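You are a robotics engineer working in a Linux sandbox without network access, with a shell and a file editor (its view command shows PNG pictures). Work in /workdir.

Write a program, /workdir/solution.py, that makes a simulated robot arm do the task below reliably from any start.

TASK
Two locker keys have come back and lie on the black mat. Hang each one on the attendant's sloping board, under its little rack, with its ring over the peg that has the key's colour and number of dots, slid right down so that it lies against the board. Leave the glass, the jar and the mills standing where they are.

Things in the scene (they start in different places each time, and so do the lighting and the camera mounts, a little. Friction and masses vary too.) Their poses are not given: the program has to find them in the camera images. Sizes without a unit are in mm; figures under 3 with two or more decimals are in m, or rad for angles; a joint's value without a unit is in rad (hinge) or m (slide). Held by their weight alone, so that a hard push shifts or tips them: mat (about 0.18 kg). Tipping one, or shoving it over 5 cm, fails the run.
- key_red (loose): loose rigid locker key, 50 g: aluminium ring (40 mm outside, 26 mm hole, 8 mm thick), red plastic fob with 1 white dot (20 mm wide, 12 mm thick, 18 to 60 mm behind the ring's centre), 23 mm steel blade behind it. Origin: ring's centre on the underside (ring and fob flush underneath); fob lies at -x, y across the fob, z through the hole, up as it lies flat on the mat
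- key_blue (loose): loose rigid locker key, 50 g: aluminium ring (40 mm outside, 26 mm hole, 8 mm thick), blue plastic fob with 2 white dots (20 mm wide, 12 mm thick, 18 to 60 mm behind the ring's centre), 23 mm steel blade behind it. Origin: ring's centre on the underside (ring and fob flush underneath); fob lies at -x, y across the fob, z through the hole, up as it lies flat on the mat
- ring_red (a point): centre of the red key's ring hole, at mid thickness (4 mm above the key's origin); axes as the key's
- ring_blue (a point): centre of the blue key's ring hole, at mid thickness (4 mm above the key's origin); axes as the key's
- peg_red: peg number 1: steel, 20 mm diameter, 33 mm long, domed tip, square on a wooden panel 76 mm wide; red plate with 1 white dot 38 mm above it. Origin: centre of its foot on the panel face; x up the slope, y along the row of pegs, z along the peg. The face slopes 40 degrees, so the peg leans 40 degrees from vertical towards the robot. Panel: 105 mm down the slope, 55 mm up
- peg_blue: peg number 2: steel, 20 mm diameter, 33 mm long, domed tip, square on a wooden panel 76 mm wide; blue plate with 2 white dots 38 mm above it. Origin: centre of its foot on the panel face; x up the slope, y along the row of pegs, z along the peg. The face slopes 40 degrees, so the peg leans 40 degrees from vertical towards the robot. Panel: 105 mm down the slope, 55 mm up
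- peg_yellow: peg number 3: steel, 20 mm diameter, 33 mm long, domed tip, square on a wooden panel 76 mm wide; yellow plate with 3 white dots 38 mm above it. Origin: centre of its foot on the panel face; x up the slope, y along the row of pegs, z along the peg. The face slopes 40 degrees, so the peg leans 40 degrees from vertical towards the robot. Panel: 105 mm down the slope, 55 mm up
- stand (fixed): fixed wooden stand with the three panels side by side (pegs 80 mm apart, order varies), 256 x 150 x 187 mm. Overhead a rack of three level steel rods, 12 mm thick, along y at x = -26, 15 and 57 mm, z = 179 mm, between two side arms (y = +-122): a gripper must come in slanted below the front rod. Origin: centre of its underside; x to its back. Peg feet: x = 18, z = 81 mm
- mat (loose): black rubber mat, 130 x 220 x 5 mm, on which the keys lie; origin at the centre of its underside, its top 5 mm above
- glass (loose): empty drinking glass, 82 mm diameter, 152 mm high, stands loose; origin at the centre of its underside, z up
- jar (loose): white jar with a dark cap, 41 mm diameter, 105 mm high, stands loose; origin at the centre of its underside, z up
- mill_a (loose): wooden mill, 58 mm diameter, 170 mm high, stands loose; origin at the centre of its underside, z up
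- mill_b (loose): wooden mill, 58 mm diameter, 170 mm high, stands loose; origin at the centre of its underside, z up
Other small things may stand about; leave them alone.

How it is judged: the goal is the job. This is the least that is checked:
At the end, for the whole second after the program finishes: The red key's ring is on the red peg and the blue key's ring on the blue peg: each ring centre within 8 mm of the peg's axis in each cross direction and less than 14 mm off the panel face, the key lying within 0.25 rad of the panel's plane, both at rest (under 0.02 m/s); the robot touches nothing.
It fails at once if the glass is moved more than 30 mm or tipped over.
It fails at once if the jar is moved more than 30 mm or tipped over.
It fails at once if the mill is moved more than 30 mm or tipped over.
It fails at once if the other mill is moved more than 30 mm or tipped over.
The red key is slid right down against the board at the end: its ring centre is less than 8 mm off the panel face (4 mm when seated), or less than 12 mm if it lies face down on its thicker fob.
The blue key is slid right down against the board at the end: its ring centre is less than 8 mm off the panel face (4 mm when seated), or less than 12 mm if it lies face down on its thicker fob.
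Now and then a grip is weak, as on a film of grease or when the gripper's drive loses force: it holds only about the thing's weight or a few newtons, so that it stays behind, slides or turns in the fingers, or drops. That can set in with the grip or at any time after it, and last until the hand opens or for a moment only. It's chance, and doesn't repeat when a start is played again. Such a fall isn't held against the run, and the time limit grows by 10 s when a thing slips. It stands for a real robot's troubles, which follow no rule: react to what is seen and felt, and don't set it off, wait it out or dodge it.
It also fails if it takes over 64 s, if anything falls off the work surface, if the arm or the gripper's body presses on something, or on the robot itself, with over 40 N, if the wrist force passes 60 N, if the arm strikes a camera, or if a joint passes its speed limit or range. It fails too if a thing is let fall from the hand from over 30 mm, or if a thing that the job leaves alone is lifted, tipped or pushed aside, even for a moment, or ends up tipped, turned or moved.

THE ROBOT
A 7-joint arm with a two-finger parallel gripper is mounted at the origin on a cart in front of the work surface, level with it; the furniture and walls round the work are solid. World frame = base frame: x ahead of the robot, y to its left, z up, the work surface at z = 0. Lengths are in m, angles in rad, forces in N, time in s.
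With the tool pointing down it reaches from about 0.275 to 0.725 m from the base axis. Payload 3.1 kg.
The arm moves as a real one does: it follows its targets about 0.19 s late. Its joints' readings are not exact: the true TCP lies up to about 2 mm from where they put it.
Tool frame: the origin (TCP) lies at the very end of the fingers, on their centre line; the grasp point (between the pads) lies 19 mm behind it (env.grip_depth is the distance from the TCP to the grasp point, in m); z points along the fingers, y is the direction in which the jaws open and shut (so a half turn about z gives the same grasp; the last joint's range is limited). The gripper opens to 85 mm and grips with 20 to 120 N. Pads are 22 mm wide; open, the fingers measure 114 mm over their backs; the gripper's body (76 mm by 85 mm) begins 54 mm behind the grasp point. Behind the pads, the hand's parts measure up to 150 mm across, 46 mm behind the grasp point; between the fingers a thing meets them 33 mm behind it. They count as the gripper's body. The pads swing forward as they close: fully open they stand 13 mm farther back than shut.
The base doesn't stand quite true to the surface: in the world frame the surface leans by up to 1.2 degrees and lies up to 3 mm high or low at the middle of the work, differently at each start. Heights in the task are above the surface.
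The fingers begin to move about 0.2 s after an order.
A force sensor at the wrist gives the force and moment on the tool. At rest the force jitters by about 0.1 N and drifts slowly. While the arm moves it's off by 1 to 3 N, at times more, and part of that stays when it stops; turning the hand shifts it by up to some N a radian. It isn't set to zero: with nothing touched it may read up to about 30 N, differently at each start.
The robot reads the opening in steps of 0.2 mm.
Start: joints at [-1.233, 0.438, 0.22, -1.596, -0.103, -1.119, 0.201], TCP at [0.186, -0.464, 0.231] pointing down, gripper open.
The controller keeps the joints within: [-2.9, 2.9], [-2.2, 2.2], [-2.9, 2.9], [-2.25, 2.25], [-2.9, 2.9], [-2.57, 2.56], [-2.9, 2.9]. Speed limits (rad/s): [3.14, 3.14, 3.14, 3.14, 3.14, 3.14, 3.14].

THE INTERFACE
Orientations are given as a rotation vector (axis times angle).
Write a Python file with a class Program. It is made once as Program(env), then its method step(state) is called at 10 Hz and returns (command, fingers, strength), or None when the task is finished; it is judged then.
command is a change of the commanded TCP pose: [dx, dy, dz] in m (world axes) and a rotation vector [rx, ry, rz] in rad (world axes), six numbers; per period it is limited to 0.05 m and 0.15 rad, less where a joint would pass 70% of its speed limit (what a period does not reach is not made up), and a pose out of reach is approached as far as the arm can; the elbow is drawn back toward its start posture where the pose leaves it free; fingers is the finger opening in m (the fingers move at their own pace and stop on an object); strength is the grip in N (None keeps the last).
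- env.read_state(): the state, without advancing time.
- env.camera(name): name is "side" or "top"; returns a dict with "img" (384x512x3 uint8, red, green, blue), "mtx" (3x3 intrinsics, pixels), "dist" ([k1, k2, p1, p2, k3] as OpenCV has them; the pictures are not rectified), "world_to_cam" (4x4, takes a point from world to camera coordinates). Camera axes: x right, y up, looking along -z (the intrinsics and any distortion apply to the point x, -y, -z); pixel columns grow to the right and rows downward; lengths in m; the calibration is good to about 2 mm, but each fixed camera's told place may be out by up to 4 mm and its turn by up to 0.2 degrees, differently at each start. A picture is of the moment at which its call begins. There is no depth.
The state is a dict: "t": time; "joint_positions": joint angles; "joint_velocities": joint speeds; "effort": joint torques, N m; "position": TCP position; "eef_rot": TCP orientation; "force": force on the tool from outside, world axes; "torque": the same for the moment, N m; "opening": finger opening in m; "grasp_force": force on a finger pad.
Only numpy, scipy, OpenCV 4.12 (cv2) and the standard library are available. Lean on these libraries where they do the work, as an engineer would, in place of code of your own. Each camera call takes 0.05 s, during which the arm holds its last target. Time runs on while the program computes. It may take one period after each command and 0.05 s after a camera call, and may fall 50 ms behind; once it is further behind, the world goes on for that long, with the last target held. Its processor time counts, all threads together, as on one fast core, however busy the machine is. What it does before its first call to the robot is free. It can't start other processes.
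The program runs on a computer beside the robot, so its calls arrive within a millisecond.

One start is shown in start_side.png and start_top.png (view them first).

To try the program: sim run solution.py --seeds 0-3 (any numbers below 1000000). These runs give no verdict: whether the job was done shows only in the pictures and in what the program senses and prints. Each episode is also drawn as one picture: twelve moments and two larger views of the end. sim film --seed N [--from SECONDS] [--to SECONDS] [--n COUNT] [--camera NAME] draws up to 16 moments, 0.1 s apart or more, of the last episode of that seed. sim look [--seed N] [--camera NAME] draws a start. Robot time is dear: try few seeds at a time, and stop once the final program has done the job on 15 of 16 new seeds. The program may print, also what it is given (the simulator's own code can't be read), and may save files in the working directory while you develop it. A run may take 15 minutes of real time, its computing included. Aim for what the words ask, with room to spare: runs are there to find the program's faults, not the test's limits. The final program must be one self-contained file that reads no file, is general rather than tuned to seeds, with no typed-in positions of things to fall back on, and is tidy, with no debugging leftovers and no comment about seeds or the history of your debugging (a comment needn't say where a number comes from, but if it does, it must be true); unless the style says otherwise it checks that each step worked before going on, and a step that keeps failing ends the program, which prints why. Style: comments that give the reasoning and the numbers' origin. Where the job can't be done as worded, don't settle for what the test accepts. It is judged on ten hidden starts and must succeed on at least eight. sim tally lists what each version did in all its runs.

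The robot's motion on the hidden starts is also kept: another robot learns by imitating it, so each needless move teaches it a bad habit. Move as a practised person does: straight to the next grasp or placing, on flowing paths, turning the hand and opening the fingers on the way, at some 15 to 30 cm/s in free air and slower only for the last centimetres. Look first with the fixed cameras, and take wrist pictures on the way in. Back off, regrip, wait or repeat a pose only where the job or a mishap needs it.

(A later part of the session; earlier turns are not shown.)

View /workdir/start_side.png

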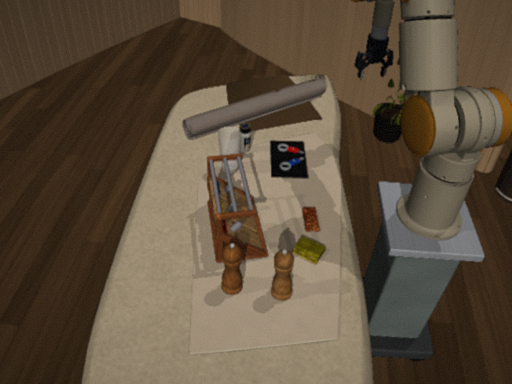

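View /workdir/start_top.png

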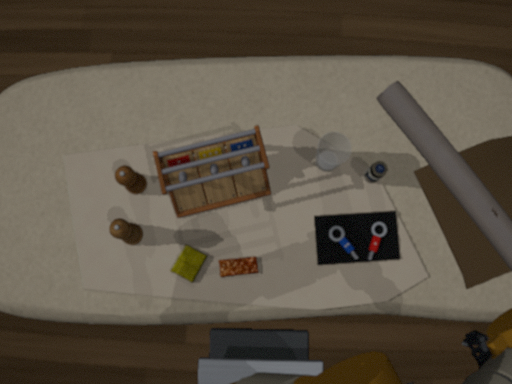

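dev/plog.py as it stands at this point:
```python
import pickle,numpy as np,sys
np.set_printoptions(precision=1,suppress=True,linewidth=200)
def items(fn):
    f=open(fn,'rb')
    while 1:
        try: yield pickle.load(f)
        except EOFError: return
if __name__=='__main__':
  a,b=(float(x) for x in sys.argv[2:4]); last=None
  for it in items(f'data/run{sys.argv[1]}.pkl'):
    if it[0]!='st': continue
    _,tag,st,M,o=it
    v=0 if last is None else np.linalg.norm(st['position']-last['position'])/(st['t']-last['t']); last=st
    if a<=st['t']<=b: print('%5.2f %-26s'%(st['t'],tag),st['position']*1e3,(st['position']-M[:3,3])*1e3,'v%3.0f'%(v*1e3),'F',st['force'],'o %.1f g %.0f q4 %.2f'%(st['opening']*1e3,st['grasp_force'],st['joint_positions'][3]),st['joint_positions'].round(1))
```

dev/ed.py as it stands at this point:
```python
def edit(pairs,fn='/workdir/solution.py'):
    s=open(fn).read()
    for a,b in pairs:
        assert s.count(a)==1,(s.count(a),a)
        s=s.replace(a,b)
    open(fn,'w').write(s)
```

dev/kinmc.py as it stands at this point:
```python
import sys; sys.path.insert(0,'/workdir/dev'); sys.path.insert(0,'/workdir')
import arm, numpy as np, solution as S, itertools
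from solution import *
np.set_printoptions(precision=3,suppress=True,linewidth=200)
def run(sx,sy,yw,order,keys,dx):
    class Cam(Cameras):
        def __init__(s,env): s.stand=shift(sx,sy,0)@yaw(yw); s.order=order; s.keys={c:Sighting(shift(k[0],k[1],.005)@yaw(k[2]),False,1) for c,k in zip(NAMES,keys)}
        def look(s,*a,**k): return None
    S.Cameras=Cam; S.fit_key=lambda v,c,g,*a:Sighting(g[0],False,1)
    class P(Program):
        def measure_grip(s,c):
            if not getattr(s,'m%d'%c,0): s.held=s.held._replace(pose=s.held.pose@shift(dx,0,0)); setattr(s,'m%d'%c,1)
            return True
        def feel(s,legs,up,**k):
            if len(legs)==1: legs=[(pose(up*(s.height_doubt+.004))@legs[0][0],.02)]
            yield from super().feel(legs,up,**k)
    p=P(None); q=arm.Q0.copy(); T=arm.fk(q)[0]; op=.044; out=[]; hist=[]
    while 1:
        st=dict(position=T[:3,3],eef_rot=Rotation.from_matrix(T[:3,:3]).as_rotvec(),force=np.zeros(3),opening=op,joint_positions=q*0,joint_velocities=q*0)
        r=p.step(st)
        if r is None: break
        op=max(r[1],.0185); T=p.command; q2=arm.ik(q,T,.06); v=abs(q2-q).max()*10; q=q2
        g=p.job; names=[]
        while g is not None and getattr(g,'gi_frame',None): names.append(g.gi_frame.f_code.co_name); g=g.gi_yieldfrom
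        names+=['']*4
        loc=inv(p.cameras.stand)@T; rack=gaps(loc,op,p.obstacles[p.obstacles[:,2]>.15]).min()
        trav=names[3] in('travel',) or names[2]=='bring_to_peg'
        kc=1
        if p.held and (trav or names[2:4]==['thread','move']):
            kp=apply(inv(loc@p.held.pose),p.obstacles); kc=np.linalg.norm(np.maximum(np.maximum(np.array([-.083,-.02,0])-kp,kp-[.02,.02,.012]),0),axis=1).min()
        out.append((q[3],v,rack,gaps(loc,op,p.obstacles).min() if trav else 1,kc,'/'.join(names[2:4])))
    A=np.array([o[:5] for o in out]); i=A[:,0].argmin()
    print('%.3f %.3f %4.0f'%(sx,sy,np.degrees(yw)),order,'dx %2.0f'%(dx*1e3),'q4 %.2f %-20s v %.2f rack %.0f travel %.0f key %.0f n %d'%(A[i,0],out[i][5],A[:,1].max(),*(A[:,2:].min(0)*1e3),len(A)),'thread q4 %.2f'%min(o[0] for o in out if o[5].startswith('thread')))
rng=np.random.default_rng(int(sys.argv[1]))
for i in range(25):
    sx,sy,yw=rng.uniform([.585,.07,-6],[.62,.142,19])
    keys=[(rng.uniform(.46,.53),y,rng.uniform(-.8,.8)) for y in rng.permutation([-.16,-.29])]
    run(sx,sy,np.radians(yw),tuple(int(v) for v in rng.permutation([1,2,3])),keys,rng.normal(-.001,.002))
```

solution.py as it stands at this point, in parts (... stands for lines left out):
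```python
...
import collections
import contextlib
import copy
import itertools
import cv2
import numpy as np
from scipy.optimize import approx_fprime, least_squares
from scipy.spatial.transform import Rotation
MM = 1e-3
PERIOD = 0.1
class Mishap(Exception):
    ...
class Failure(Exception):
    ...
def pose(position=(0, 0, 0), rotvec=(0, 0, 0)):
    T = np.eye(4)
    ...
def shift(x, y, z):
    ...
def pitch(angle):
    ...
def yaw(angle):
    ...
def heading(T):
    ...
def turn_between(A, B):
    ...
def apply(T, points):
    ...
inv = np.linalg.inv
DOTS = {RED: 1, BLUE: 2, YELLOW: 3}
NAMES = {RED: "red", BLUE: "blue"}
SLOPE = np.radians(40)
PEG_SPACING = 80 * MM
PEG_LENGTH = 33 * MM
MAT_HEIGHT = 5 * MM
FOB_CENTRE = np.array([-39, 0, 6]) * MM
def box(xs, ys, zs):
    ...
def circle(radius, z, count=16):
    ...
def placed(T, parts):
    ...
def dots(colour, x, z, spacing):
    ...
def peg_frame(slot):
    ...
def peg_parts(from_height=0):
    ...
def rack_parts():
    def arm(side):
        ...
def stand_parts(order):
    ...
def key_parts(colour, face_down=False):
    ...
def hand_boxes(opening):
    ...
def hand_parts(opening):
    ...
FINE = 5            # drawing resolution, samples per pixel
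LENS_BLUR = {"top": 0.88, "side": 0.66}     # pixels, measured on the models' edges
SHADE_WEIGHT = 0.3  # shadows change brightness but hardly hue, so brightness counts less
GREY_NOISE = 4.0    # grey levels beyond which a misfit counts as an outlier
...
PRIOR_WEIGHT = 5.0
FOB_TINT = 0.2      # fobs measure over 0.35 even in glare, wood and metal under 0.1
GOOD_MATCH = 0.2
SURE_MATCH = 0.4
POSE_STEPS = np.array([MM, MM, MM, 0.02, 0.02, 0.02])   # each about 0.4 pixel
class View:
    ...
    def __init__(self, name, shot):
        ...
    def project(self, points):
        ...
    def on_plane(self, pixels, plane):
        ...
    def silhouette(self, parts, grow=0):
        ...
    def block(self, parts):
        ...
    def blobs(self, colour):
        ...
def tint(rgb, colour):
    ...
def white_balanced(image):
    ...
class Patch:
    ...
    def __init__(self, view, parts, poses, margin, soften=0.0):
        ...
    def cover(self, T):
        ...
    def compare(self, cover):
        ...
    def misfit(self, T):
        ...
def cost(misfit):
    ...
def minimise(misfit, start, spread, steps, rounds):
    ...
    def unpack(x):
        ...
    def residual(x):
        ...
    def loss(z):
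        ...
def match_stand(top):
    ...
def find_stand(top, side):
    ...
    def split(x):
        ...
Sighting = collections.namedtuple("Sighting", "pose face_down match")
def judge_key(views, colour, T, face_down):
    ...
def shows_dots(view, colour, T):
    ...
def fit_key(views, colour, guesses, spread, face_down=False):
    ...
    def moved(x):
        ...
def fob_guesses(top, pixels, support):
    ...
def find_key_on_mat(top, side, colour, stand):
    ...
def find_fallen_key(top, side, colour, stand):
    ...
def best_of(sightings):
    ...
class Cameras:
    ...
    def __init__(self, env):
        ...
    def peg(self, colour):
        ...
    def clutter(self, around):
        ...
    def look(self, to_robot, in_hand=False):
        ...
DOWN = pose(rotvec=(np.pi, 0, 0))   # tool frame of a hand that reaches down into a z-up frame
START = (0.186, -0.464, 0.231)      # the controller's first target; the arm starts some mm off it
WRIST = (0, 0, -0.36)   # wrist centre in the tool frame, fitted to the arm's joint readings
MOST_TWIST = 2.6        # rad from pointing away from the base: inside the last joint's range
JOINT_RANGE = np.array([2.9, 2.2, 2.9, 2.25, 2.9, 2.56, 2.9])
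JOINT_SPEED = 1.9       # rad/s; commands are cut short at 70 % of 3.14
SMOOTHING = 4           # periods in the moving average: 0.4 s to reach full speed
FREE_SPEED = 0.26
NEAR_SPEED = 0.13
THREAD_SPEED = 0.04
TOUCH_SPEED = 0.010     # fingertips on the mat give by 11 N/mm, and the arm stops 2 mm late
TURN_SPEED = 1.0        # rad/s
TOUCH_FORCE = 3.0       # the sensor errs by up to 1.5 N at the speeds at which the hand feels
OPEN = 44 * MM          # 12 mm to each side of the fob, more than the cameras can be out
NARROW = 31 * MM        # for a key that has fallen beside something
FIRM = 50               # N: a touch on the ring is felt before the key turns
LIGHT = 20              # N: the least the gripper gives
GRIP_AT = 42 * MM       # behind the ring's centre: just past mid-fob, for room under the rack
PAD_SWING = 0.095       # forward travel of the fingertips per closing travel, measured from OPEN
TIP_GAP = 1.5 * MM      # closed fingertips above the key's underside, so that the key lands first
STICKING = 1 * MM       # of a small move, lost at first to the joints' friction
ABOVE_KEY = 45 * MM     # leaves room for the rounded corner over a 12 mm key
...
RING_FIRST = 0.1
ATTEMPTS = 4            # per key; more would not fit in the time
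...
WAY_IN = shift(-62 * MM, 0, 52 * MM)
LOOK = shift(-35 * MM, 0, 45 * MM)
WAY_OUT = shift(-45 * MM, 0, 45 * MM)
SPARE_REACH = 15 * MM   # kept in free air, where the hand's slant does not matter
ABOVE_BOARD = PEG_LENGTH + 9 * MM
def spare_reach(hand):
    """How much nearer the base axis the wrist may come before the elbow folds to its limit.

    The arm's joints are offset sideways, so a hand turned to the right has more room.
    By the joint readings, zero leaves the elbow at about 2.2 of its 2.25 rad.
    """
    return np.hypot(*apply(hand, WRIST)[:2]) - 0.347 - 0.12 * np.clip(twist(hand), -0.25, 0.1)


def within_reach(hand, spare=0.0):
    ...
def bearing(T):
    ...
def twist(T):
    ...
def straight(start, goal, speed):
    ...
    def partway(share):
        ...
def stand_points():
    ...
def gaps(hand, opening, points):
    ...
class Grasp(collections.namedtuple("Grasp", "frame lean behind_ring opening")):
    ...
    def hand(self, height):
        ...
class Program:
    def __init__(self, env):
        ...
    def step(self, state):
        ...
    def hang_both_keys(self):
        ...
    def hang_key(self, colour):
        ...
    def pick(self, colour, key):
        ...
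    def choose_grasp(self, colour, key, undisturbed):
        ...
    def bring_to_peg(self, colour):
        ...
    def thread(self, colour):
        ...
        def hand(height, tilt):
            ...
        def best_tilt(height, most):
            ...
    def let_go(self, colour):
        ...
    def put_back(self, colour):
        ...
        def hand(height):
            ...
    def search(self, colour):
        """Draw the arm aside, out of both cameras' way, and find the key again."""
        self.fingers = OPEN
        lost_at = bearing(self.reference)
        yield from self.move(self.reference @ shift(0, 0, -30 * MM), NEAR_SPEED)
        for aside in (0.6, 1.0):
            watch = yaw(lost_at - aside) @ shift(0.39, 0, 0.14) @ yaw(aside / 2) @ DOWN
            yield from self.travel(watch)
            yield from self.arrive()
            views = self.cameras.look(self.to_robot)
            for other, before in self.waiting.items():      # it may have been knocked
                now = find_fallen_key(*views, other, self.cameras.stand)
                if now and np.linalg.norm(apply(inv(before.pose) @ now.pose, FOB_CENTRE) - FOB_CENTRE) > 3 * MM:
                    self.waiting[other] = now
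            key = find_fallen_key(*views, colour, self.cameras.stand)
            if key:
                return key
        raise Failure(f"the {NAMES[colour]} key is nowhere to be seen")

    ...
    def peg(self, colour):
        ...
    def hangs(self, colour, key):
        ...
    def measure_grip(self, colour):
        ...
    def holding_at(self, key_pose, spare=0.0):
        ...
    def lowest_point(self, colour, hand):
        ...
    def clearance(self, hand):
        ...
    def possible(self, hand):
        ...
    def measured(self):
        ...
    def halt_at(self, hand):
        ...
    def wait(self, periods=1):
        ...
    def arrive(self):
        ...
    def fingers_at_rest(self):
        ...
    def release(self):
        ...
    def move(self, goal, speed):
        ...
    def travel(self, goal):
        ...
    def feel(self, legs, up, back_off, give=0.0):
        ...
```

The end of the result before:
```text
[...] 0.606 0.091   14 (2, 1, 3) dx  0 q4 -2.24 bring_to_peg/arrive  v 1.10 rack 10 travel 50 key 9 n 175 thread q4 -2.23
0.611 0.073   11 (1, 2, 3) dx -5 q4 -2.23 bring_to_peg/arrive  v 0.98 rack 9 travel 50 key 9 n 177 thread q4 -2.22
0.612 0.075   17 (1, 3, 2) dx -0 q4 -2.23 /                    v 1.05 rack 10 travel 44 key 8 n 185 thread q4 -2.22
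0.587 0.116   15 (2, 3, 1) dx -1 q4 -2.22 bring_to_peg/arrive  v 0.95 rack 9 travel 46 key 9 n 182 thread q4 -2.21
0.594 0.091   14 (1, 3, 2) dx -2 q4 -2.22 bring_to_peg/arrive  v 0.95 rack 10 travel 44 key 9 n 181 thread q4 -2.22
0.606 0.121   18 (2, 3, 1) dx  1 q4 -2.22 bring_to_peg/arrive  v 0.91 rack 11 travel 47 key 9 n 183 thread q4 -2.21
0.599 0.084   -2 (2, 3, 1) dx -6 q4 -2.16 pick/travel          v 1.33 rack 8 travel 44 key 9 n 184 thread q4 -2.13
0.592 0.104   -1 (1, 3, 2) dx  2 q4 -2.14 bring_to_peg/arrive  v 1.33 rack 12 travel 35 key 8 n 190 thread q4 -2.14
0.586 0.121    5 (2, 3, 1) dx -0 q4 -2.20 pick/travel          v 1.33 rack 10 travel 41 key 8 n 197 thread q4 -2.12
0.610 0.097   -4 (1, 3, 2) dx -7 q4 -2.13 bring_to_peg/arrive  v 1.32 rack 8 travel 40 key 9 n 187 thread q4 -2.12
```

```bash
cd /workdir; sed "s/^        out.append(/        if names[2]=='thread' or names[3]=='arrive': print('D',np.hypot(*apply(T,WRIST)[:2]),twist(T),q[3])\n        out.append(/; s/\[.585,.07,-6\]/[.58,.065,-6]/; s/\[.62,.142,19\]/[.625,.142,22]/" dev/kinmc.py > dev/kinmc2.py; export OMP_NUM_THREADS=1; for i in 1 2 3 4; do python3 dev/kinmc2.py $i 2>/dev/null | grep ^D > /tmp/d$i & done; wait; python3 - <<'EOF'
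import numpy as np,glob,sys
sys.path.insert(0,'dev'); sys.path.insert(0,'.')
from solution import *
from plog import items
D=np.vstack([np.loadtxt(f,usecols=(1,2,3)) for f in glob.glob('/tmp/d[1-4]')])
R=[]
for f in glob.glob('data/run[0-9]*.pkl'):
    if f.endswith(('run10.pkl','run16.pkl')): continue
    for i in items(f):
        if i[0]=='st' and (i[1].startswith('thread') or 'arrive' in i[1] and 'bring' in i[1]):
            T=pose(i[2]['position'],i[2]['eef_rot']); R.append([np.hypot(*apply(T,WRIST)[:2]),twist(T),i[2]['joint_positions'][3]])
for name,X in (('sim',D),('real',np.array(R))):
  for t in np.arange(-.35,.4,.05):
    m=abs(X[:,1]-t)<.025
    if m.sum()>5: need=X[m,0]+(-2.25-X[m,2])/3.0; print(name,'%.2f n=%d r at limit %.3f..%.3f  bound %.3f'%(t,m.sum(),need.min(),need.max(),.347+.12*np.clip(t,-.25,.1)))
EOF
```

```text
sim -0.35 n=232 r at limit 0.253..0.286  bound 0.317
sim -0.30 n=313 r at limit 0.260..0.288  bound 0.317
sim -0.25 n=459 r at limit 0.266..0.289  bound 0.317
sim -0.20 n=467 r at limit 0.269..0.295  bound 0.323
sim -0.15 n=337 r at limit 0.278..0.306  bound 0.329
sim -0.10 n=289 r at limit 0.286..0.311  bound 0.335
sim -0.05 n=454 r at limit 0.290..0.313  bound 0.341
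sim -0.00 n=727 r at limit 0.296..0.333  bound 0.347
sim 0.05 n=624 r at limit 0.306..0.330  bound 0.353
sim 0.10 n=296 r at limit 0.320..0.338  bound 0.359
sim 0.15 n=474 r at limit 0.318..0.346  bound 0.359
sim 0.20 n=439 r at limit 0.333..0.356  bound 0.359
sim 0.25 n=312 r at limit 0.335..0.366  bound 0.359
sim 0.30 n=269 r at limit 0.342..0.369  bound 0.359
sim 0.35 n=175 r at limit 0.348..0.374  bound 0.359
real -0.35 n=54 r at limit 0.251..0.295  bound 0.317
real -0.30 n=57 r at limit 0.260..0.290  bound 0.317
real -0.25 n=44 r at limit 0.273..0.288  bound 0.317
real -0.20 n=78 r at limit 0.275..0.288  bound 0.323
real -0.15 n=17 r at limit 0.292..0.298  bound 0.329
real -0.10 n=109 r at limit 0.289..0.310  bound 0.335
real -0.05 n=28 r at limit 0.299..0.307  bound 0.341
real -0.00 n=35 r at limit 0.293..0.319  bound 0.347
real 0.05 n=94 r at limit 0.311..0.330  bound 0.353
real 0.10 n=24 r at limit 0.312..0.324  bound 0.359
real 0.15 n=77 r at limit 0.318..0.343  bound 0.359
real 0.20 n=10 r at limit 0.327..0.337  bound 0.359
real 0.25 n=24 r at limit 0.323..0.339  bound 0.359
real 0.30 n=25 r at limit 0.345..0.365  bound 0.359
```

```bash
cd /workdir; python3 - <<'EOF'
import sys; sys.path.insert(0,'dev')
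from ed import edit
edit([("- 0.347 - 0.12 * np.clip(twist(hand), -0.25, 0.1)","- 0.34 - 0.14 * np.clip(twist(hand), -0.25, 0.35)"),
("    By the joint readings, zero leaves the elbow at about 2.2 of its 2.25 rad.","    The line was fitted to the joint readings and keeps about 13 mm in hand."),
("shift(0.39, 0, 0.14)","shift(0.41, 0, 0.14)")])
EOF
export OMP_NUM_THREADS=1; for i in 1 2 3 4; do python3 dev/kinmc.py $i > /tmp/mc$i 2>&1 & done; wait; cat /tmp/mc? | wc -l; cat /tmp/mc? | sort -k10,10 -n | head -6; cat /tmp/mc? | sort -k15,15 -n | head -3; python3 dev/kinsim.py | head -12; cat solution.py
```

```text
100
0.589 0.074   19 (2, 1, 3) dx -1 q4 -2.20 bring_to_peg/arrive  v 0.89 rack 9 travel 41 key 7 n 183 thread q4 -2.20
0.594 0.071   16 (2, 1, 3) dx  2 q4 -2.20 bring_to_peg/arrive  v 0.71 rack 12 travel 41 key 7 n 183 thread q4 -2.20
0.594 0.091   14 (1, 3, 2) dx -2 q4 -2.20 bring_to_peg/travel  v 0.94 rack 10 travel 43 key 8 n 181 thread q4 -2.17
0.587 0.116   15 (2, 3, 1) dx -1 q4 -2.19 bring_to_peg/travel  v 0.94 rack 9 travel 41 key 8 n 182 thread q4 -2.18
0.587 0.140    9 (3, 1, 2) dx  1 q4 -2.19 bring_to_peg/travel  v 1.14 rack 11 travel 50 key 9 n 197 thread q4 -2.16
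0.588 0.087   14 (3, 1, 2) dx  6 q4 -2.19 bring_to_peg/move    v 0.96 rack 16 travel 44 key 7 n 190 thread q4 -2.18
0.596 0.097    1 (1, 3, 2) dx -7 q4 -2.16 bring_to_peg/arrive  v 1.27 rack 7 travel 46 key 9 n 194 thread q4 -2.16
0.599 0.084   -2 (2, 3, 1) dx -6 q4 -2.15 bring_to_peg/arrive  v 1.45 rack 8 travel 46 key 9 n 184 thread q4 -2.15
0.610 0.097   -4 (1, 3, 2) dx -7 q4 -2.15 bring_to_peg/arrive  v 1.32 rack 8 travel 40 key 9 n 187 thread q4 -2.14
0.582 0.068   -7 (1, 3, 2) dx  4 q4 -2.19 bring_to_peg/arrive  v 1.39 rack 5 travel 13 key 8 n 179 thread q4 -2.19
0.582 0.068   -7 (3, 1, 2) dx -6 q4 -2.23 bring_to_peg/travel  v 1.82 rack 8 travel 19 key 9 n 194 thread q4 -2.10
0.582 0.068    6 (1, 3, 2) dx  4 q4 -2.18 bring_to_peg/travel  v 1.04 rack 14 travel 38 key 7 n 178 thread q4 -2.17
0.582 0.068    6 (3, 1, 2) dx -6 q4 -2.19 bring_to_peg/travel  v 1.12 rack 8 travel 50 key 9 n 193 thread q4 -2.17
0.582 0.068   20 (1, 3, 2) dx  4 q4 -2.18 thread/feel          v 0.91 rack 8 travel 35 key 6 n 185 thread q4 -2.18
0.582 0.068   20 (3, 1, 2) dx  4 q4 -2.17 thread/feel          v 0.90 rack 8 travel 35 key 6 n 195 thread q4 -2.17
0.582 0.145   -7 (1, 3, 2) dx  4 q4 -2.19 pick/travel          v 1.37 rack 14 travel 38 key 9 n 201 thread q4 -2.13
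0.582 0.145   -7 (3, 1, 2) dx  4 q4 -2.16 bring_to_peg/travel  v 1.24 rack 14 travel 35 key 9 n 194 thread q4 -1.96
0.582 0.145    6 (1, 3, 2) dx  4 q4 -2.17 bring_to_peg/arrive  v 1.19 rack 14 travel 44 key 8 n 192 thread q4 -2.17
0.582 0.145    6 (3, 1, 2) dx  4 q4 -2.16 pick/travel          v 1.34 rack 14 travel 50 key 9 n 200 thread q4 -2.12
0.582 0.145   20 (1, 3, 2) dx  4 q4 -2.19 bring_to_peg/travel  v 0.86 rack 14 travel 41 key 7 n 186 thread q4 -2.18
0.582 0.145   20 (3, 1, 2) dx -6 q4 -2.18 bring_to_peg/arrive  v 1.01 rack 8 travel 46 key 9 n 201 thread q4 -2.17
"""Hang the red and the blue locker key on their pegs.

Seeing: simple solid models of the stand and the keys are drawn into both
cameras' pictures and moved until drawing and pictures agree.  The cameras'
told places are too rough for a 26 mm hole on a 20 mm peg, so the ring is
measured again in the hand, just short of the peg, where ring and peg share the
same camera error.  Heights are settled by touch.

Moving: the job is one generator that yields once per control period.  It drags
a reference pose along straight legs; a moving average rounds them into a path.

Poses are 4x4 matrices.  Lengths are in m unless multiplied by MM.
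"""
import collections
import contextlib
import copy
import itertools

import cv2
import numpy as np
from scipy.optimize import approx_fprime, least_squares
from scipy.spatial.transform import Rotation

MM = 1e-3
PERIOD = 0.1


class Mishap(Exception):
    """A step went wrong, and the key can be tried again."""


class Failure(Exception):
    """The job cannot be finished; the text says why."""


# ---------------------------------------------------------------- geometry

def pose(position=(0, 0, 0), rotvec=(0, 0, 0)):
    T = np.eye(4)
    T[:3, :3] = cv2.Rodrigues(np.array(rotvec, float))[0]
    T[:3, 3] = position
    return T


def shift(x, y, z):
    return pose((x, y, z))


def pitch(angle):
    """Turn about y; a positive angle lowers the +x end."""
    return pose(rotvec=(0, angle, 0))


def yaw(angle):
    return pose(rotvec=(0, 0, angle))


def heading(T):
    return np.arctan2(T[1, 0], T[0, 0])


def turn_between(A, B):
    return Rotation.from_matrix(B[:3, :3] @ A[:3, :3].T).as_rotvec()


def apply(T, points):
    return np.asarray(points) @ T[:3, :3].T + T[:3, 3]


inv = np.linalg.inv


# ------------------------------------------------------------------ models
# A model is a list of (material, corner points) of convex parts, in the order
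# in which they cover each other for a camera above and to the left.  Sizes
# that the task does not give were measured in the camera pictures.

(BACKGROUND, RED, BLUE, YELLOW, WHITE, STEEL, BRIGHT_METAL,
 FRAME, FRAME_TOP, RAIL, PANEL) = range(11)
DOTS = {RED: 1, BLUE: 2, YELLOW: 3}
NAMES = {RED: "red", BLUE: "blue"}
SLOPE = np.radians(40)
PEG_SPACING = 80 * MM
PEG_LENGTH = 33 * MM
MAT_HEIGHT = 5 * MM
FOB_CENTRE = np.array([-39, 0, 6]) * MM


def box(xs, ys, zs):
    return np.array(list(itertools.product(xs, ys, zs))) * MM


def circle(radius, z, count=16):
    a = np.linspace(0, 2 * np.pi, count, endpoint=False)
    return np.c_[radius * np.cos(a), radius * np.sin(a), np.full(count, z)] * MM


def placed(T, parts):
    return [(material, apply(T, points)) for material, points in parts]


def dots(colour, x, z, spacing):
    offsets = spacing * (np.arange(DOTS[colour]) - (DOTS[colour] - 1) / 2)
    return [(WHITE, circle(4, z, 8) + (x * MM, y * MM, 0)) for y in offsets]


def peg_frame(slot):
    """Foot of a peg in the stand's frame; slots run -1, 0, 1 from right to left."""
    return shift(18 * MM, slot * PEG_SPACING, 81 * MM) @ pitch(-SLOPE)


def peg_parts(from_height=0):
    rings = [circle(10, from_height, 12)]
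    rings += [circle(10 * np.cos(a), 23 + 10 * np.sin(a), 12) for a in (0, 0.6, 1.2)]
    return [part for slot in (-1, 0, 1)
            for part in placed(peg_frame(slot), [(STEEL, np.vstack(rings))])]


def rack_parts():
    def arm(side):
        ys = (117 * side, 127 * side)
        return [(FRAME, box((52, 67), ys, (112, 172))),
                (FRAME, box((-37, 67), ys, (172, 185))),
                (FRAME_TOP, box((-37, 67), ys, (185,)))]

    # Rods come in halves so that they can bend with the lens distortion.
    rods = [(BRIGHT_METAL, np.vstack([circle(5.6, y, 12)[:, [0, 2, 1]] for y in ends])
             + (x * MM, 0, 179 * MM))
            for x in (-26, 15, 57) for ends in ((-117, 0), (0, 117))]
    return arm(-1)[:1] + arm(1)[:1] + arm(-1)[1:] + rods + arm(1)[1:]


def stand_parts(order):
    parts = [(FRAME, box((-74.5, 74.5), (-128, 128), (0, 9)))]
    parts += placed(peg_frame(0), [(FRAME, box((-117, 54), (-127, 127), (-20, 3))),
                                   (RAIL, box((-117, 54), (-127, 127), (3,)))])
    for slot, colour in zip((-1, 0, 1), order):
        parts += placed(peg_frame(slot), [(PANEL, box((-105, 55), (-38, 38), (0,))),
                                          (colour, box((27, 50), (-27, 27), (1,))),
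                                          *dots(colour, 38, 1, 15)])
    return parts + peg_parts() + rack_parts()


def key_parts(colour, face_down=False):
    """Face down, the frame still has z up and its origin at the level the key lies on."""
    low = 4 if face_down else 0
    rim = np.stack([circle(r, z) for r in (13, 20.3) for z in (low, low + 8)], axis=1)
    return [(STEEL, box((-83, -60), (-5, 5), (low + 3, low + 5))),
            *[(BRIGHT_METAL, np.vstack(pair)) for pair in zip(rim, np.roll(rim, 1, axis=0))],
            (colour, box((-59, -20), (-10, 10), (0, 11))),
            *([] if face_down else dots(colour, -39, 12, 8.5))]


def hand_boxes(opening):
    """Fingers, knuckles, and body with wrist, as (low, high) corners in the tool frame."""
    half = opening / MM / 2
    return np.array([[(-11, half, -60), (11, half + 14.5, 0)],
                     [(-11, -half - 14.5, -60), (11, -half, 0)],
                     [(-19, -68, -110), (19, 68, -52)],     # measured with the hand half open
                     [(-38, -43, -300), (38, 43, -73)]]) * MM


def hand_parts(opening):
    return [(STEEL, box(*(corners.T / MM))) for corners in hand_boxes(opening)]


# ------------------------------------------------------------------ seeing

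FINE = 5            # drawing resolution, samples per pixel
LENS_BLUR = {"top": 0.88, "side": 0.66}     # pixels, measured on the models' edges
SHADE_WEIGHT = 0.3  # shadows change brightness but hardly hue, so brightness counts less
GREY_NOISE = 4.0    # grey levels beyond which a misfit counts as an outlier
# Neighbouring pixels err together, so a picture tells less than its pixel count
# suggests; what is known beforehand is weighted up to match.
PRIOR_WEIGHT = 5.0
FOB_TINT = 0.2      # fobs measure over 0.35 even in glare, wood and metal under 0.1
GOOD_MATCH = 0.2
SURE_MATCH = 0.4
POSE_STEPS = np.array([MM, MM, MM, 0.02, 0.02, 0.02])   # each about 0.4 pixel


class View:
    """One picture with its calibration."""

    def __init__(self, name, shot):
        self.name = name
        self.image = shot["img"].astype(np.float32)
        self.background = np.ones_like(self.image)
        self.matrix, self.distortion = shot["mtx"], shot["dist"]
        self.to_camera = np.diag([1.0, -1, -1, 1]) @ shot["world_to_cam"]
        self.blocked = np.zeros(self.image.shape[:2], np.uint8)

    def project(self, points):
        points = apply(self.to_camera, points).reshape(-1, 3)
        zero = np.zeros(3)
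        return cv2.projectPoints(points, zero, zero, self.matrix, self.distortion)[0][:, 0]

    def on_plane(self, pixels, plane):
        """Where the pixels' rays meet the x-y plane of the pose `plane`."""
        rays = cv2.undistortPoints(np.array(pixels, float).reshape(-1, 1, 2),
                                   self.matrix, self.distortion)[:, 0]
        rays = np.c_[rays, np.ones(len(rays))] @ self.to_camera[:3, :3]
        eye, normal = inv(self.to_camera)[:3, 3], plane[:3, 2]
        return eye + rays * ((plane[:3, 3] - eye) @ normal / (rays @ normal))[:, None]

    def silhouette(self, parts, grow=0):
        mask = np.zeros(self.image.shape[:2], np.uint8)
        for _, points in parts:
            outline = cv2.convexHull(np.round(self.project(points)).astype(np.int32))
            cv2.fillConvexPoly(mask, outline, 1)
        return cv2.dilate(mask, np.ones((2 * grow + 1,) * 2))

    def block(self, parts):
        """Leave out the pixels of things that may stand in front of what is sought."""
        self.blocked = self.blocked | self.silhouette(parts, 1)

    def blobs(self, colour):
        """Pixels of each red or blue patch of about a fob's size (130 pixels from above)."""
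        mask = (tint(cv2.blur(self.image, (3, 3)), colour) > FOB_TINT).astype(np.uint8)
        _, labels, stats, _ = cv2.connectedComponentsWithStats(
            cv2.morphologyEx(mask, cv2.MORPH_CLOSE, np.ones((3, 3))))
        return [np.argwhere(labels == i)[:, ::-1] for i in range(1, len(stats))
                if 40 <= stats[i, cv2.CC_STAT_AREA] <= 400]


def tint(rgb, colour):
    """How red, blue or yellow a colour is, much the same in light and in shade."""
    r, g, b = np.moveaxis(np.maximum(rgb, 0), -1, 0)
    if colour == RED:
        return (r - g - 1.5 * abs(g - b)) / (r + g + 20)
    if colour == BLUE:
        return (b - r) / (b + r + 20)
    return (g - b) / (g + b + 20)


def white_balanced(image):
    """Scaled so that the pale table top, the brightest fifth of either picture, is near 1."""
    return image / np.percentile(image[::4, ::4], 80, axis=(0, 1)).astype(np.float32)


class Patch:
    """The pixels of one view on and around a model, to compare with drawings of it."""

    def __init__(self, view, parts, poses, margin, soften=0.0):
        self.view = view
        self.points = np.vstack([points for _, points in parts])
        self.cuts = np.cumsum([len(points) for _, points in parts])[:-1]
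        self.labels = [material for material, _ in parts]
        self.materials = [BACKGROUND] + sorted(set(self.labels))
        self.blur = np.hypot(LENS_BLUR[view.name], soften)
        mask = view.silhouette([part for T in poses for part in placed(T, parts)], margin)
        mask &= 1 - view.blocked
        x, y, width, height = cv2.boundingRect(mask)
        self.corner, self.size = np.array([x, y]), (max(width, 1), max(height, 1))
        window = np.s_[y:y + self.size[1], x:x + self.size[0]]
        self.mask = mask[window] > 0
        self.seen, self.behind = (
            (cv2.GaussianBlur(image[window], (0, 0), soften) if soften else image[window])[self.mask]
            for image in (view.image, view.background))

    def cover(self, T):
        """The share of each pixel that each material covers with the model at T."""
        fine = (self.view.project(apply(T, self.points)) - self.corner + 0.5) * FINE - 0.5
        drawing = np.zeros((self.size[1] * FINE, self.size[0] * FINE), np.uint8)
        outlines = np.split(np.round(fine * 16).astype(np.int32), self.cuts)
        for label, outline in zip(self.labels, outlines):
            cv2.fillConvexPoly(drawing, cv2.convexHull(outline), label, cv2.LINE_8, 4)
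        layers = np.dstack([cv2.resize((drawing == m).view(np.uint8) * np.uint8(255), self.size,
                                       interpolation=cv2.INTER_AREA) for m in self.materials])
        layers = cv2.GaussianBlur(layers.astype(np.float32) / 255, (0, 0), self.blur)
        return layers.reshape(*self.mask.shape, -1)[self.mask]

    def compare(self, cover):
        """Misfit of each pixel, with the materials' colours (unknown light) fitted too."""
        design = np.repeat(cover[None], 3, axis=0)
        design[:, :, 0] *= self.behind.T
        across = design.transpose(0, 2, 1)
        colours = np.linalg.solve(across @ design + 1e-3 * np.eye(cover.shape[1]),
                                  across @ self.seen.T[:, :, None])
        drawn = (design @ colours)[:, :, 0].T
        misfit = self.seen - drawn
        hue = drawn / (np.linalg.norm(drawn, axis=1, keepdims=True) + 1e-6)
        misfit -= (1 - SHADE_WEIGHT) * hue * (misfit * hue).sum(axis=1, keepdims=True)
        return misfit.ravel() / GREY_NOISE, dict(zip(self.materials, colours[:, :, 0].T))

    def misfit(self, T):
        return self.compare(self.cover(T))[0]


def cost(misfit):
    return np.sum(np.sqrt(1 + misfit ** 2) - 1)


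def minimise(misfit, start, spread, steps, rounds):
    """Robust least squares, with the unknowns expected within `spread` of zero."""
    free = np.flatnonzero(spread)

    def unpack(x):
        values = np.array(start, float)
        values[free] += x * steps[free]
        return values

    def residual(x):
        values = unpack(x)
        return np.r_[misfit(values), PRIOR_WEIGHT * values[free] / spread[free]]

    def loss(z):
        # Soft L1 on the pixels, as reweighted least squares; plain squares on the priors.
        root = np.sqrt(1 + z)
        rho = np.array([2 * (root - 1), 1 / root, np.zeros_like(z)])
        rho[0, -len(free):], rho[1, -len(free):] = z[-len(free):], 1
        return rho

    return unpack(least_squares(residual, np.full(len(free), 0.0), loss=loss, x_scale=5.0,
< truncated lines 337-726 >
...    touching = 11 * MM * abs(np.sin(grasp.lean)) - swing    # a leaning pad lands on its corner
        speed = TOUCH_SPEED if undisturbed else TOUCH_SPEED / 2
        self.fingers = grasp.opening
        yield from self.travel(hand(ABOVE_KEY))
        yield from self.move(hand(touching + (30 * MM if crowded else self.height_doubt)), NEAR_SPEED)
        contact = yield from self.feel([(hand(touching - self.height_doubt), speed)], up,
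                                       back_off=swing + TIP_GAP + STICKING)
        self.fingers, self.strength = 0, FIRM
        yield from self.fingers_at_rest()
        if not 16 * MM < self.state["opening"] < 24 * MM:
            yield from self.release()
            raise Mishap("the fingers did not close on the fob")
        if contact is not None and undisturbed:
            self.to_robot[2, 3] += contact[2, 3] - hand(touching)[2, 3]
            self.height_doubt = 7 * MM
        self.held = key._replace(
            pose=inv(hand(touching + swing + TIP_GAP)) @ grasp.frame @ shift(grasp.behind_ring, 0, 0))
        yield from self.move(pose(up * ABOVE_KEY) @ self.reference, NEAR_SPEED)

    def choose_grasp(self, colour, key, undisturbed):
        """The plainest grasp that clears the stand and other things, and whether any stay close.

        On the mat that is square across the middle of the fob.  For a fallen key the hand may
        have to lean, twist (the closing fingers square the key up), shift or open less.
        """
        lying = self.to_robot @ key.pose
        clutter = np.empty((0, 3))
        if not undisturbed:
            outline = np.vstack([circle(20, 6), box(np.arange(-80, -19, 6), (-8, 8), (8,))])
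            clutter = apply(self.to_robot, np.vstack([self.cameras.clutter(key.pose)] + [
                apply(other.pose, outline) for other in self.waiting.values()]))
        options = sorted(itertools.product((0, 0.1, -0.1, 0.2, -0.2, 0.35, -0.35, 0.5, -0.5, 0.7, -0.7),
                                           (0, 0.3, -0.3), (0, -9 * MM, 5 * MM), (OPEN, NARROW)),
                         key=lambda o: 2 * abs(o[0]) + abs(o[1]) + 20 * abs(o[2]) + 10 * (OPEN - o[3]))
        best, fewest = None, np.inf
        for lean, turn, along, opening in options:
            frame = lying @ shift(-GRIP_AT - along, 0, 0)
            turn = np.clip(twist(frame) + turn, -MOST_TWIST, MOST_TWIST) - twist(frame)
            grasp = Grasp(frame @ yaw(turn), lean, GRIP_AT + along, opening)
            if (opening == NARROW and abs(turn) > 0.05
                    or not all(self.possible(grasp.hand(height)) for height in (15 * MM, ABOVE_KEY))):
                continue
            near = sum(np.sum(gaps(grasp.hand(height), opening, clutter) < 3 * MM) for height in (0, 25 * MM))
            if near < fewest:
                best, fewest = grasp, near
            if near == 0:
                break
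        if best is None:
            raise Failure(f"the {NAMES[colour]} key lies where the hand cannot get at it")
        return best, fewest > 0

    def bring_to_peg(self, colour):
        """Carry the key to just short of its peg and measure how it sits in the fingers."""
        yield from self.travel(self.holding_at(self.peg(colour) @ WAY_IN, SPARE_REACH))
        yield from self.move(self.holding_at(self.peg(colour) @ LOOK), NEAR_SPEED)
        yield from self.arrive()
        if not self.measure_grip(colour):
            raise Mishap("it is not seen in the fingers")
        # The fingers centre the key, so what seems to be off centre is the cameras' error.
        off_centre = self.held.pose[1, 3]
        self.to_robot[:3, 3] -= off_centre * self.measured()[:3, 1]
        self.held = self.held._replace(pose=shift(0, -off_centre, 0) @ self.held.pose)

    def thread(self, colour):
        """Pass the ring over the peg and slide it down until it meets the board."""
        peg, grip = self.peg(colour), self.held.pose

        def hand(height, tilt):
            # Tilted about the middle of the hole, 4 mm above the key's underside.
            return peg @ shift(0, 0, height + 4 * MM) @ pitch(tilt) @ shift(0, 0, -4 * MM) @ inv(grip)

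        # Tilted by up to 0.22 rad, the 8 mm thick ring still has nearly 2 mm of play each way.
        # Over the tip the arm's reach may call for more tilt, further down the rack for less.
        def best_tilt(height, most):
            tilts = sorted(np.arange(0.06, most + 0.01, 0.02), key=lambda a: abs(a - RING_FIRST))
            return max((a for a in tilts if self.possible(hand(height, a))), default=None,
                       key=lambda a: min(self.clearance(hand(height, a)), 10 * MM))

        over, tilt = best_tilt(ABOVE_BOARD, 0.3), best_tilt(12 * MM, 0.22)
        if over is None or tilt is None:
            raise Mishap("it sits too crooked in the fingers to go under the rack")
        landing = -self.lowest_point(colour, inv(peg) @ hand(0, tilt))
        if self.lowest_point(colour, inv(peg) @ self.reference) < PEG_LENGTH + 2 * MM:
            # The key has drooped in the fingers: lift it before it can meet the peg's side.
            yield from self.move(self.holding_at(peg @ LOOK), NEAR_SPEED / 2)
        yield from self.move(hand(ABOVE_BOARD, over), NEAR_SPEED / 1.5)
        # The travel ends before the fob, 40 mm from the ring's centre, could land flat and hard.
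        contact = yield from self.feel(
            [(hand(landing + 6 * MM, tilt), THREAD_SPEED), (hand(landing - 30 * MM * tilt, tilt), TOUCH_SPEED)],
            peg[:3, 2], back_off=0.5 * MM, give=0.1 * MM)

        # A key that has come loose pushes back too little to feel, so look as well.
        seen = self.measure_grip(colour)
        ring = (inv(peg) @ self.measured() @ self.held.pose)[:3, 3]
        if (seen or contact is not None) and np.hypot(*ring[:2]) < 6 * MM and ring[2] < 12 * MM:
            return
        yield from self.move(hand(ABOVE_BOARD + 5 * MM, over), THREAD_SPEED)
        yield from self.move(pose(-peg[:3, 0] * 35 * MM) @ self.reference, NEAR_SPEED)
        raise Mishap("the ring did not go down round the peg")

    def let_go(self, colour):
        peg = self.peg(colour)
        way_out = self.holding_at(peg @ WAY_OUT, SPARE_REACH)
        face_down = self.held.face_down
        yield from self.release()
        yield from self.move(pose(peg[:3, 2] * 25 * MM) @ self.reference, NEAR_SPEED)
        yield from self.move(way_out, NEAR_SPEED)
        yield from self.wait(2)
        guesses = [self.cameras.peg(colour) @ shift(-2 * MM, 0, 0) @ yaw(a) for a in (0, -0.2, 0.2)]
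        key = fit_key(self.cameras.look(self.to_robot), colour, guesses,
                      (0.004, 0.004, 0.004, 0, 0, 0.2), face_down)
        if not self.hangs(colour, key):
            raise Mishap("it is not seen hanging against the board")

    # ---- after a mishap

    def put_back(self, colour):
        """Lay the key where it came from, the one spot known to be free, to take it afresh."""
        spot = self.to_robot @ self.cameras.keys[colour].pose @ shift(-GRIP_AT, 0, 0)
        # Level the key, ring first, as far as the arm's reach and the things behind the mat allow.
        forward = self.held.pose[:3, 0]
        lean = np.clip(RING_FIRST - np.arctan2(forward[2], forward[0]), -0.45, 0.15)
        landing = -self.lowest_point(colour, pitch(lean) @ DOWN)

        def hand(height):
            return spot @ shift(0, 0, landing + height) @ pitch(lean) @ DOWN

        yield from self.travel(hand(ABOVE_KEY))
        self.strength = LIGHT   # a key that hangs lower than thought then gives way
        yield from self.move(hand(10 * MM), NEAR_SPEED)
        yield from self.feel([(hand(0), TOUCH_SPEED)], spot[:3, 2], back_off=2 * MM)
        yield from self.release()

    def search(self, colour):
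        """Draw the arm aside, out of both cameras' way, and find the key again."""
        self.fingers = OPEN
        lost_at = bearing(self.reference)
        yield from self.move(self.reference @ shift(0, 0, -30 * MM), NEAR_SPEED)
        for aside in (0.6, 1.0):
            watch = yaw(lost_at - aside) @ shift(0.41, 0, 0.14) @ yaw(aside / 2) @ DOWN
            yield from self.travel(watch)
            yield from self.arrive()
            views = self.cameras.look(self.to_robot)
            for other, before in self.waiting.items():      # it may have been knocked
                now = find_fallen_key(*views, other, self.cameras.stand)
                if now and np.linalg.norm(apply(inv(before.pose) @ now.pose, FOB_CENTRE) - FOB_CENTRE) > 3 * MM:
                    self.waiting[other] = now
            key = find_fallen_key(*views, colour, self.cameras.stand)
            if key:
                return key
        raise Failure(f"the {NAMES[colour]} key is nowhere to be seen")

    # ---- what is known about key and hand

    def peg(self, colour):
        return self.to_robot @ self.cameras.peg(colour)

    def hangs(self, colour, key):
        """Seated, the ring lies on the board, within 3 mm of the peg's axis."""
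        T = inv(self.cameras.peg(colour)) @ key.pose
        return (key.match > GOOD_MATCH and np.hypot(*T[:2, 3]) < 6 * MM
                and abs(T[2, 3]) < 4 * MM and T[2, 2] > np.cos(0.2))

    def measure_grip(self, colour):
        """Update how the key sits in the hand; False if it cannot be made out."""
        views = self.cameras.look(self.to_robot, in_hand=True)
        grip, face_down, _ = self.held
        key = fit_key(views, colour, [grip], (0.006, 0.006, 0.006, 0, 0, 0), face_down)
        # A turn in the fingers shows best in the ring's height.
        if key.match < SURE_MATCH or abs((inv(grip) @ key.pose)[2, 3]) > 5 * MM:
            # Between flat pads a key can only slide along them and turn about the jaws' axis.
            guesses = [pitch(turn) @ shift(slide, across, 0) @ grip for turn in np.arange(-1.5, 1.6, 0.2)
                       for slide in np.arange(-14, 15, 7) * MM for across in (-4 * MM, 4 * MM)]
            key = best_of([key, fit_key(views, colour, guesses, (0.01, 0.006, 0.005, 0, 0.3, 0), face_down)])
        self.held = key or self.held
        return key is not None

    def holding_at(self, key_pose, spare=0.0):
        """The hand's pose for the held key, stood up about the ring as far as reach demands."""
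        hands = [key_pose @ pitch(tilt) @ inv(self.held.pose) for tilt in np.arange(RING_FIRST, 0.6, 0.02)]
        return next((hand for hand in hands if spare_reach(hand) >= spare), hands[-1])

    def lowest_point(self, colour, hand):
        """Height of the lowest point of fingertips and held key."""
        key = [points for _, points in placed(self.held.pose, key_parts(colour, self.held.face_down))]
        return apply(hand, np.vstack([box((-11, 11), (0,), (0,)), *key]))[:, 2].min()

    def clearance(self, hand):
        """Distance from the stand to the open hand."""
        return gaps(inv(self.to_robot @ self.cameras.stand) @ hand, OPEN, self.obstacles).min()

    def possible(self, hand):
        return spare_reach(hand) >= 0 and self.clearance(hand) > 4 * MM

    # ---- elementary motions, in the robot's frame

    def measured(self):
        return pose(self.state["position"], self.state["eef_rot"])

    def halt_at(self, hand):
        self.reference = hand
        self.recent.extend([hand] * SMOOTHING)

    def wait(self, periods=1):
        for _ in range(periods):
            yield
            # Even the fob's narrow side, 12 mm, would keep the pads further apart than this.
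            if self.held and self.state["opening"] < 9 * MM:
                self.held = None
                raise Mishap("it slipped out of the fingers")

    def arrive(self):
        """Let the arm all but catch up with the reference."""
        yield from self.wait(SMOOTHING)
        if self.limit_met:
            # Part of a command may have been swallowed: count on from where the arm stops.
            yield from self.wait(6)
            goal, self.command = self.reference, self.measured()
            self.halt_at(self.command)
            self.limit_met = False
            yield from self.move(goal, NEAR_SPEED)
            yield from self.wait(SMOOTHING)

    def fingers_at_rest(self):
        yield from self.wait(4)     # they start 0.2 s late and need about 0.2 s
        for _ in range(10):
            before = self.state["opening"]
            yield from self.wait()
            if abs(self.state["opening"] - before) < 0.5 * MM:
                return

    def release(self):
        self.held = None
        self.fingers = OPEN
        for _ in range(10):
            yield from self.wait()
            if self.state["opening"] > 24 * MM:
                return
        raise Failure("the fingers do not open")

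    def move(self, goal, speed):
        for hand in straight(self.reference, goal, speed):
            self.reference = within_reach(hand)
            yield from self.wait()

    def travel(self, goal):
        """Cross free air, bowing out in front of the stand if the straight way is tight."""
        start = self.reference
        path = straight(start, goal, FREE_SPEED)
        room = min(0.025, 0.9 * self.clearance(start), 0.9 * self.clearance(goal))
        outwards = self.cameras.stand[:3, :3] @ (-0.8, 0, 0.6)
        arch = np.sin(np.linspace(0, np.pi, len(path) + 1)[1:])
        for bow in np.arange(0, 0.09, 0.02):
            bowed = [within_reach(pose(outwards * bow * share) @ hand, SPARE_REACH * share)
                     for share, hand in zip(arch, path)]
            if all(self.clearance(hand) >= room for hand in bowed):
                break
        for self.reference in bowed:
            yield from self.wait()
        if self.limit_met:
            yield from self.arrive()

    def feel(self, legs, up, back_off, give=0.0):
        """Follow (goal, speed) legs until something pushes along `up`.

        Returns the TCP pose at that moment, or None.  Holding still would let the
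        force build up, so the hand is drawn back at once.  A sideways push steers
        the hand by `give` per newton and period.
        """
        path = [self.reference]
        for goal, speed in legs:
            path += straight(path[-1], goal, speed)
        untouched, aside = self.state["force"], np.zeros(3)
        for hand in path[1:] + path[-1:] * SMOOTHING:
            self.reference = pose(aside) @ hand
            yield from self.wait()
            push = self.state["force"] - untouched
            if push @ up > TOUCH_FORCE or np.linalg.norm(push) > 4 * TOUCH_FORCE:
                contact = self.measured()
                self.halt_at(pose(contact[:3, 3] + up * back_off - hand[:3, 3]) @ hand)
                yield from self.wait(2)     # the arm's lag
                return contact
            sideways = push - (push @ up) * up
            if np.linalg.norm(sideways) > TOUCH_FORCE / 2:
                aside += give * sideways
        return None
```

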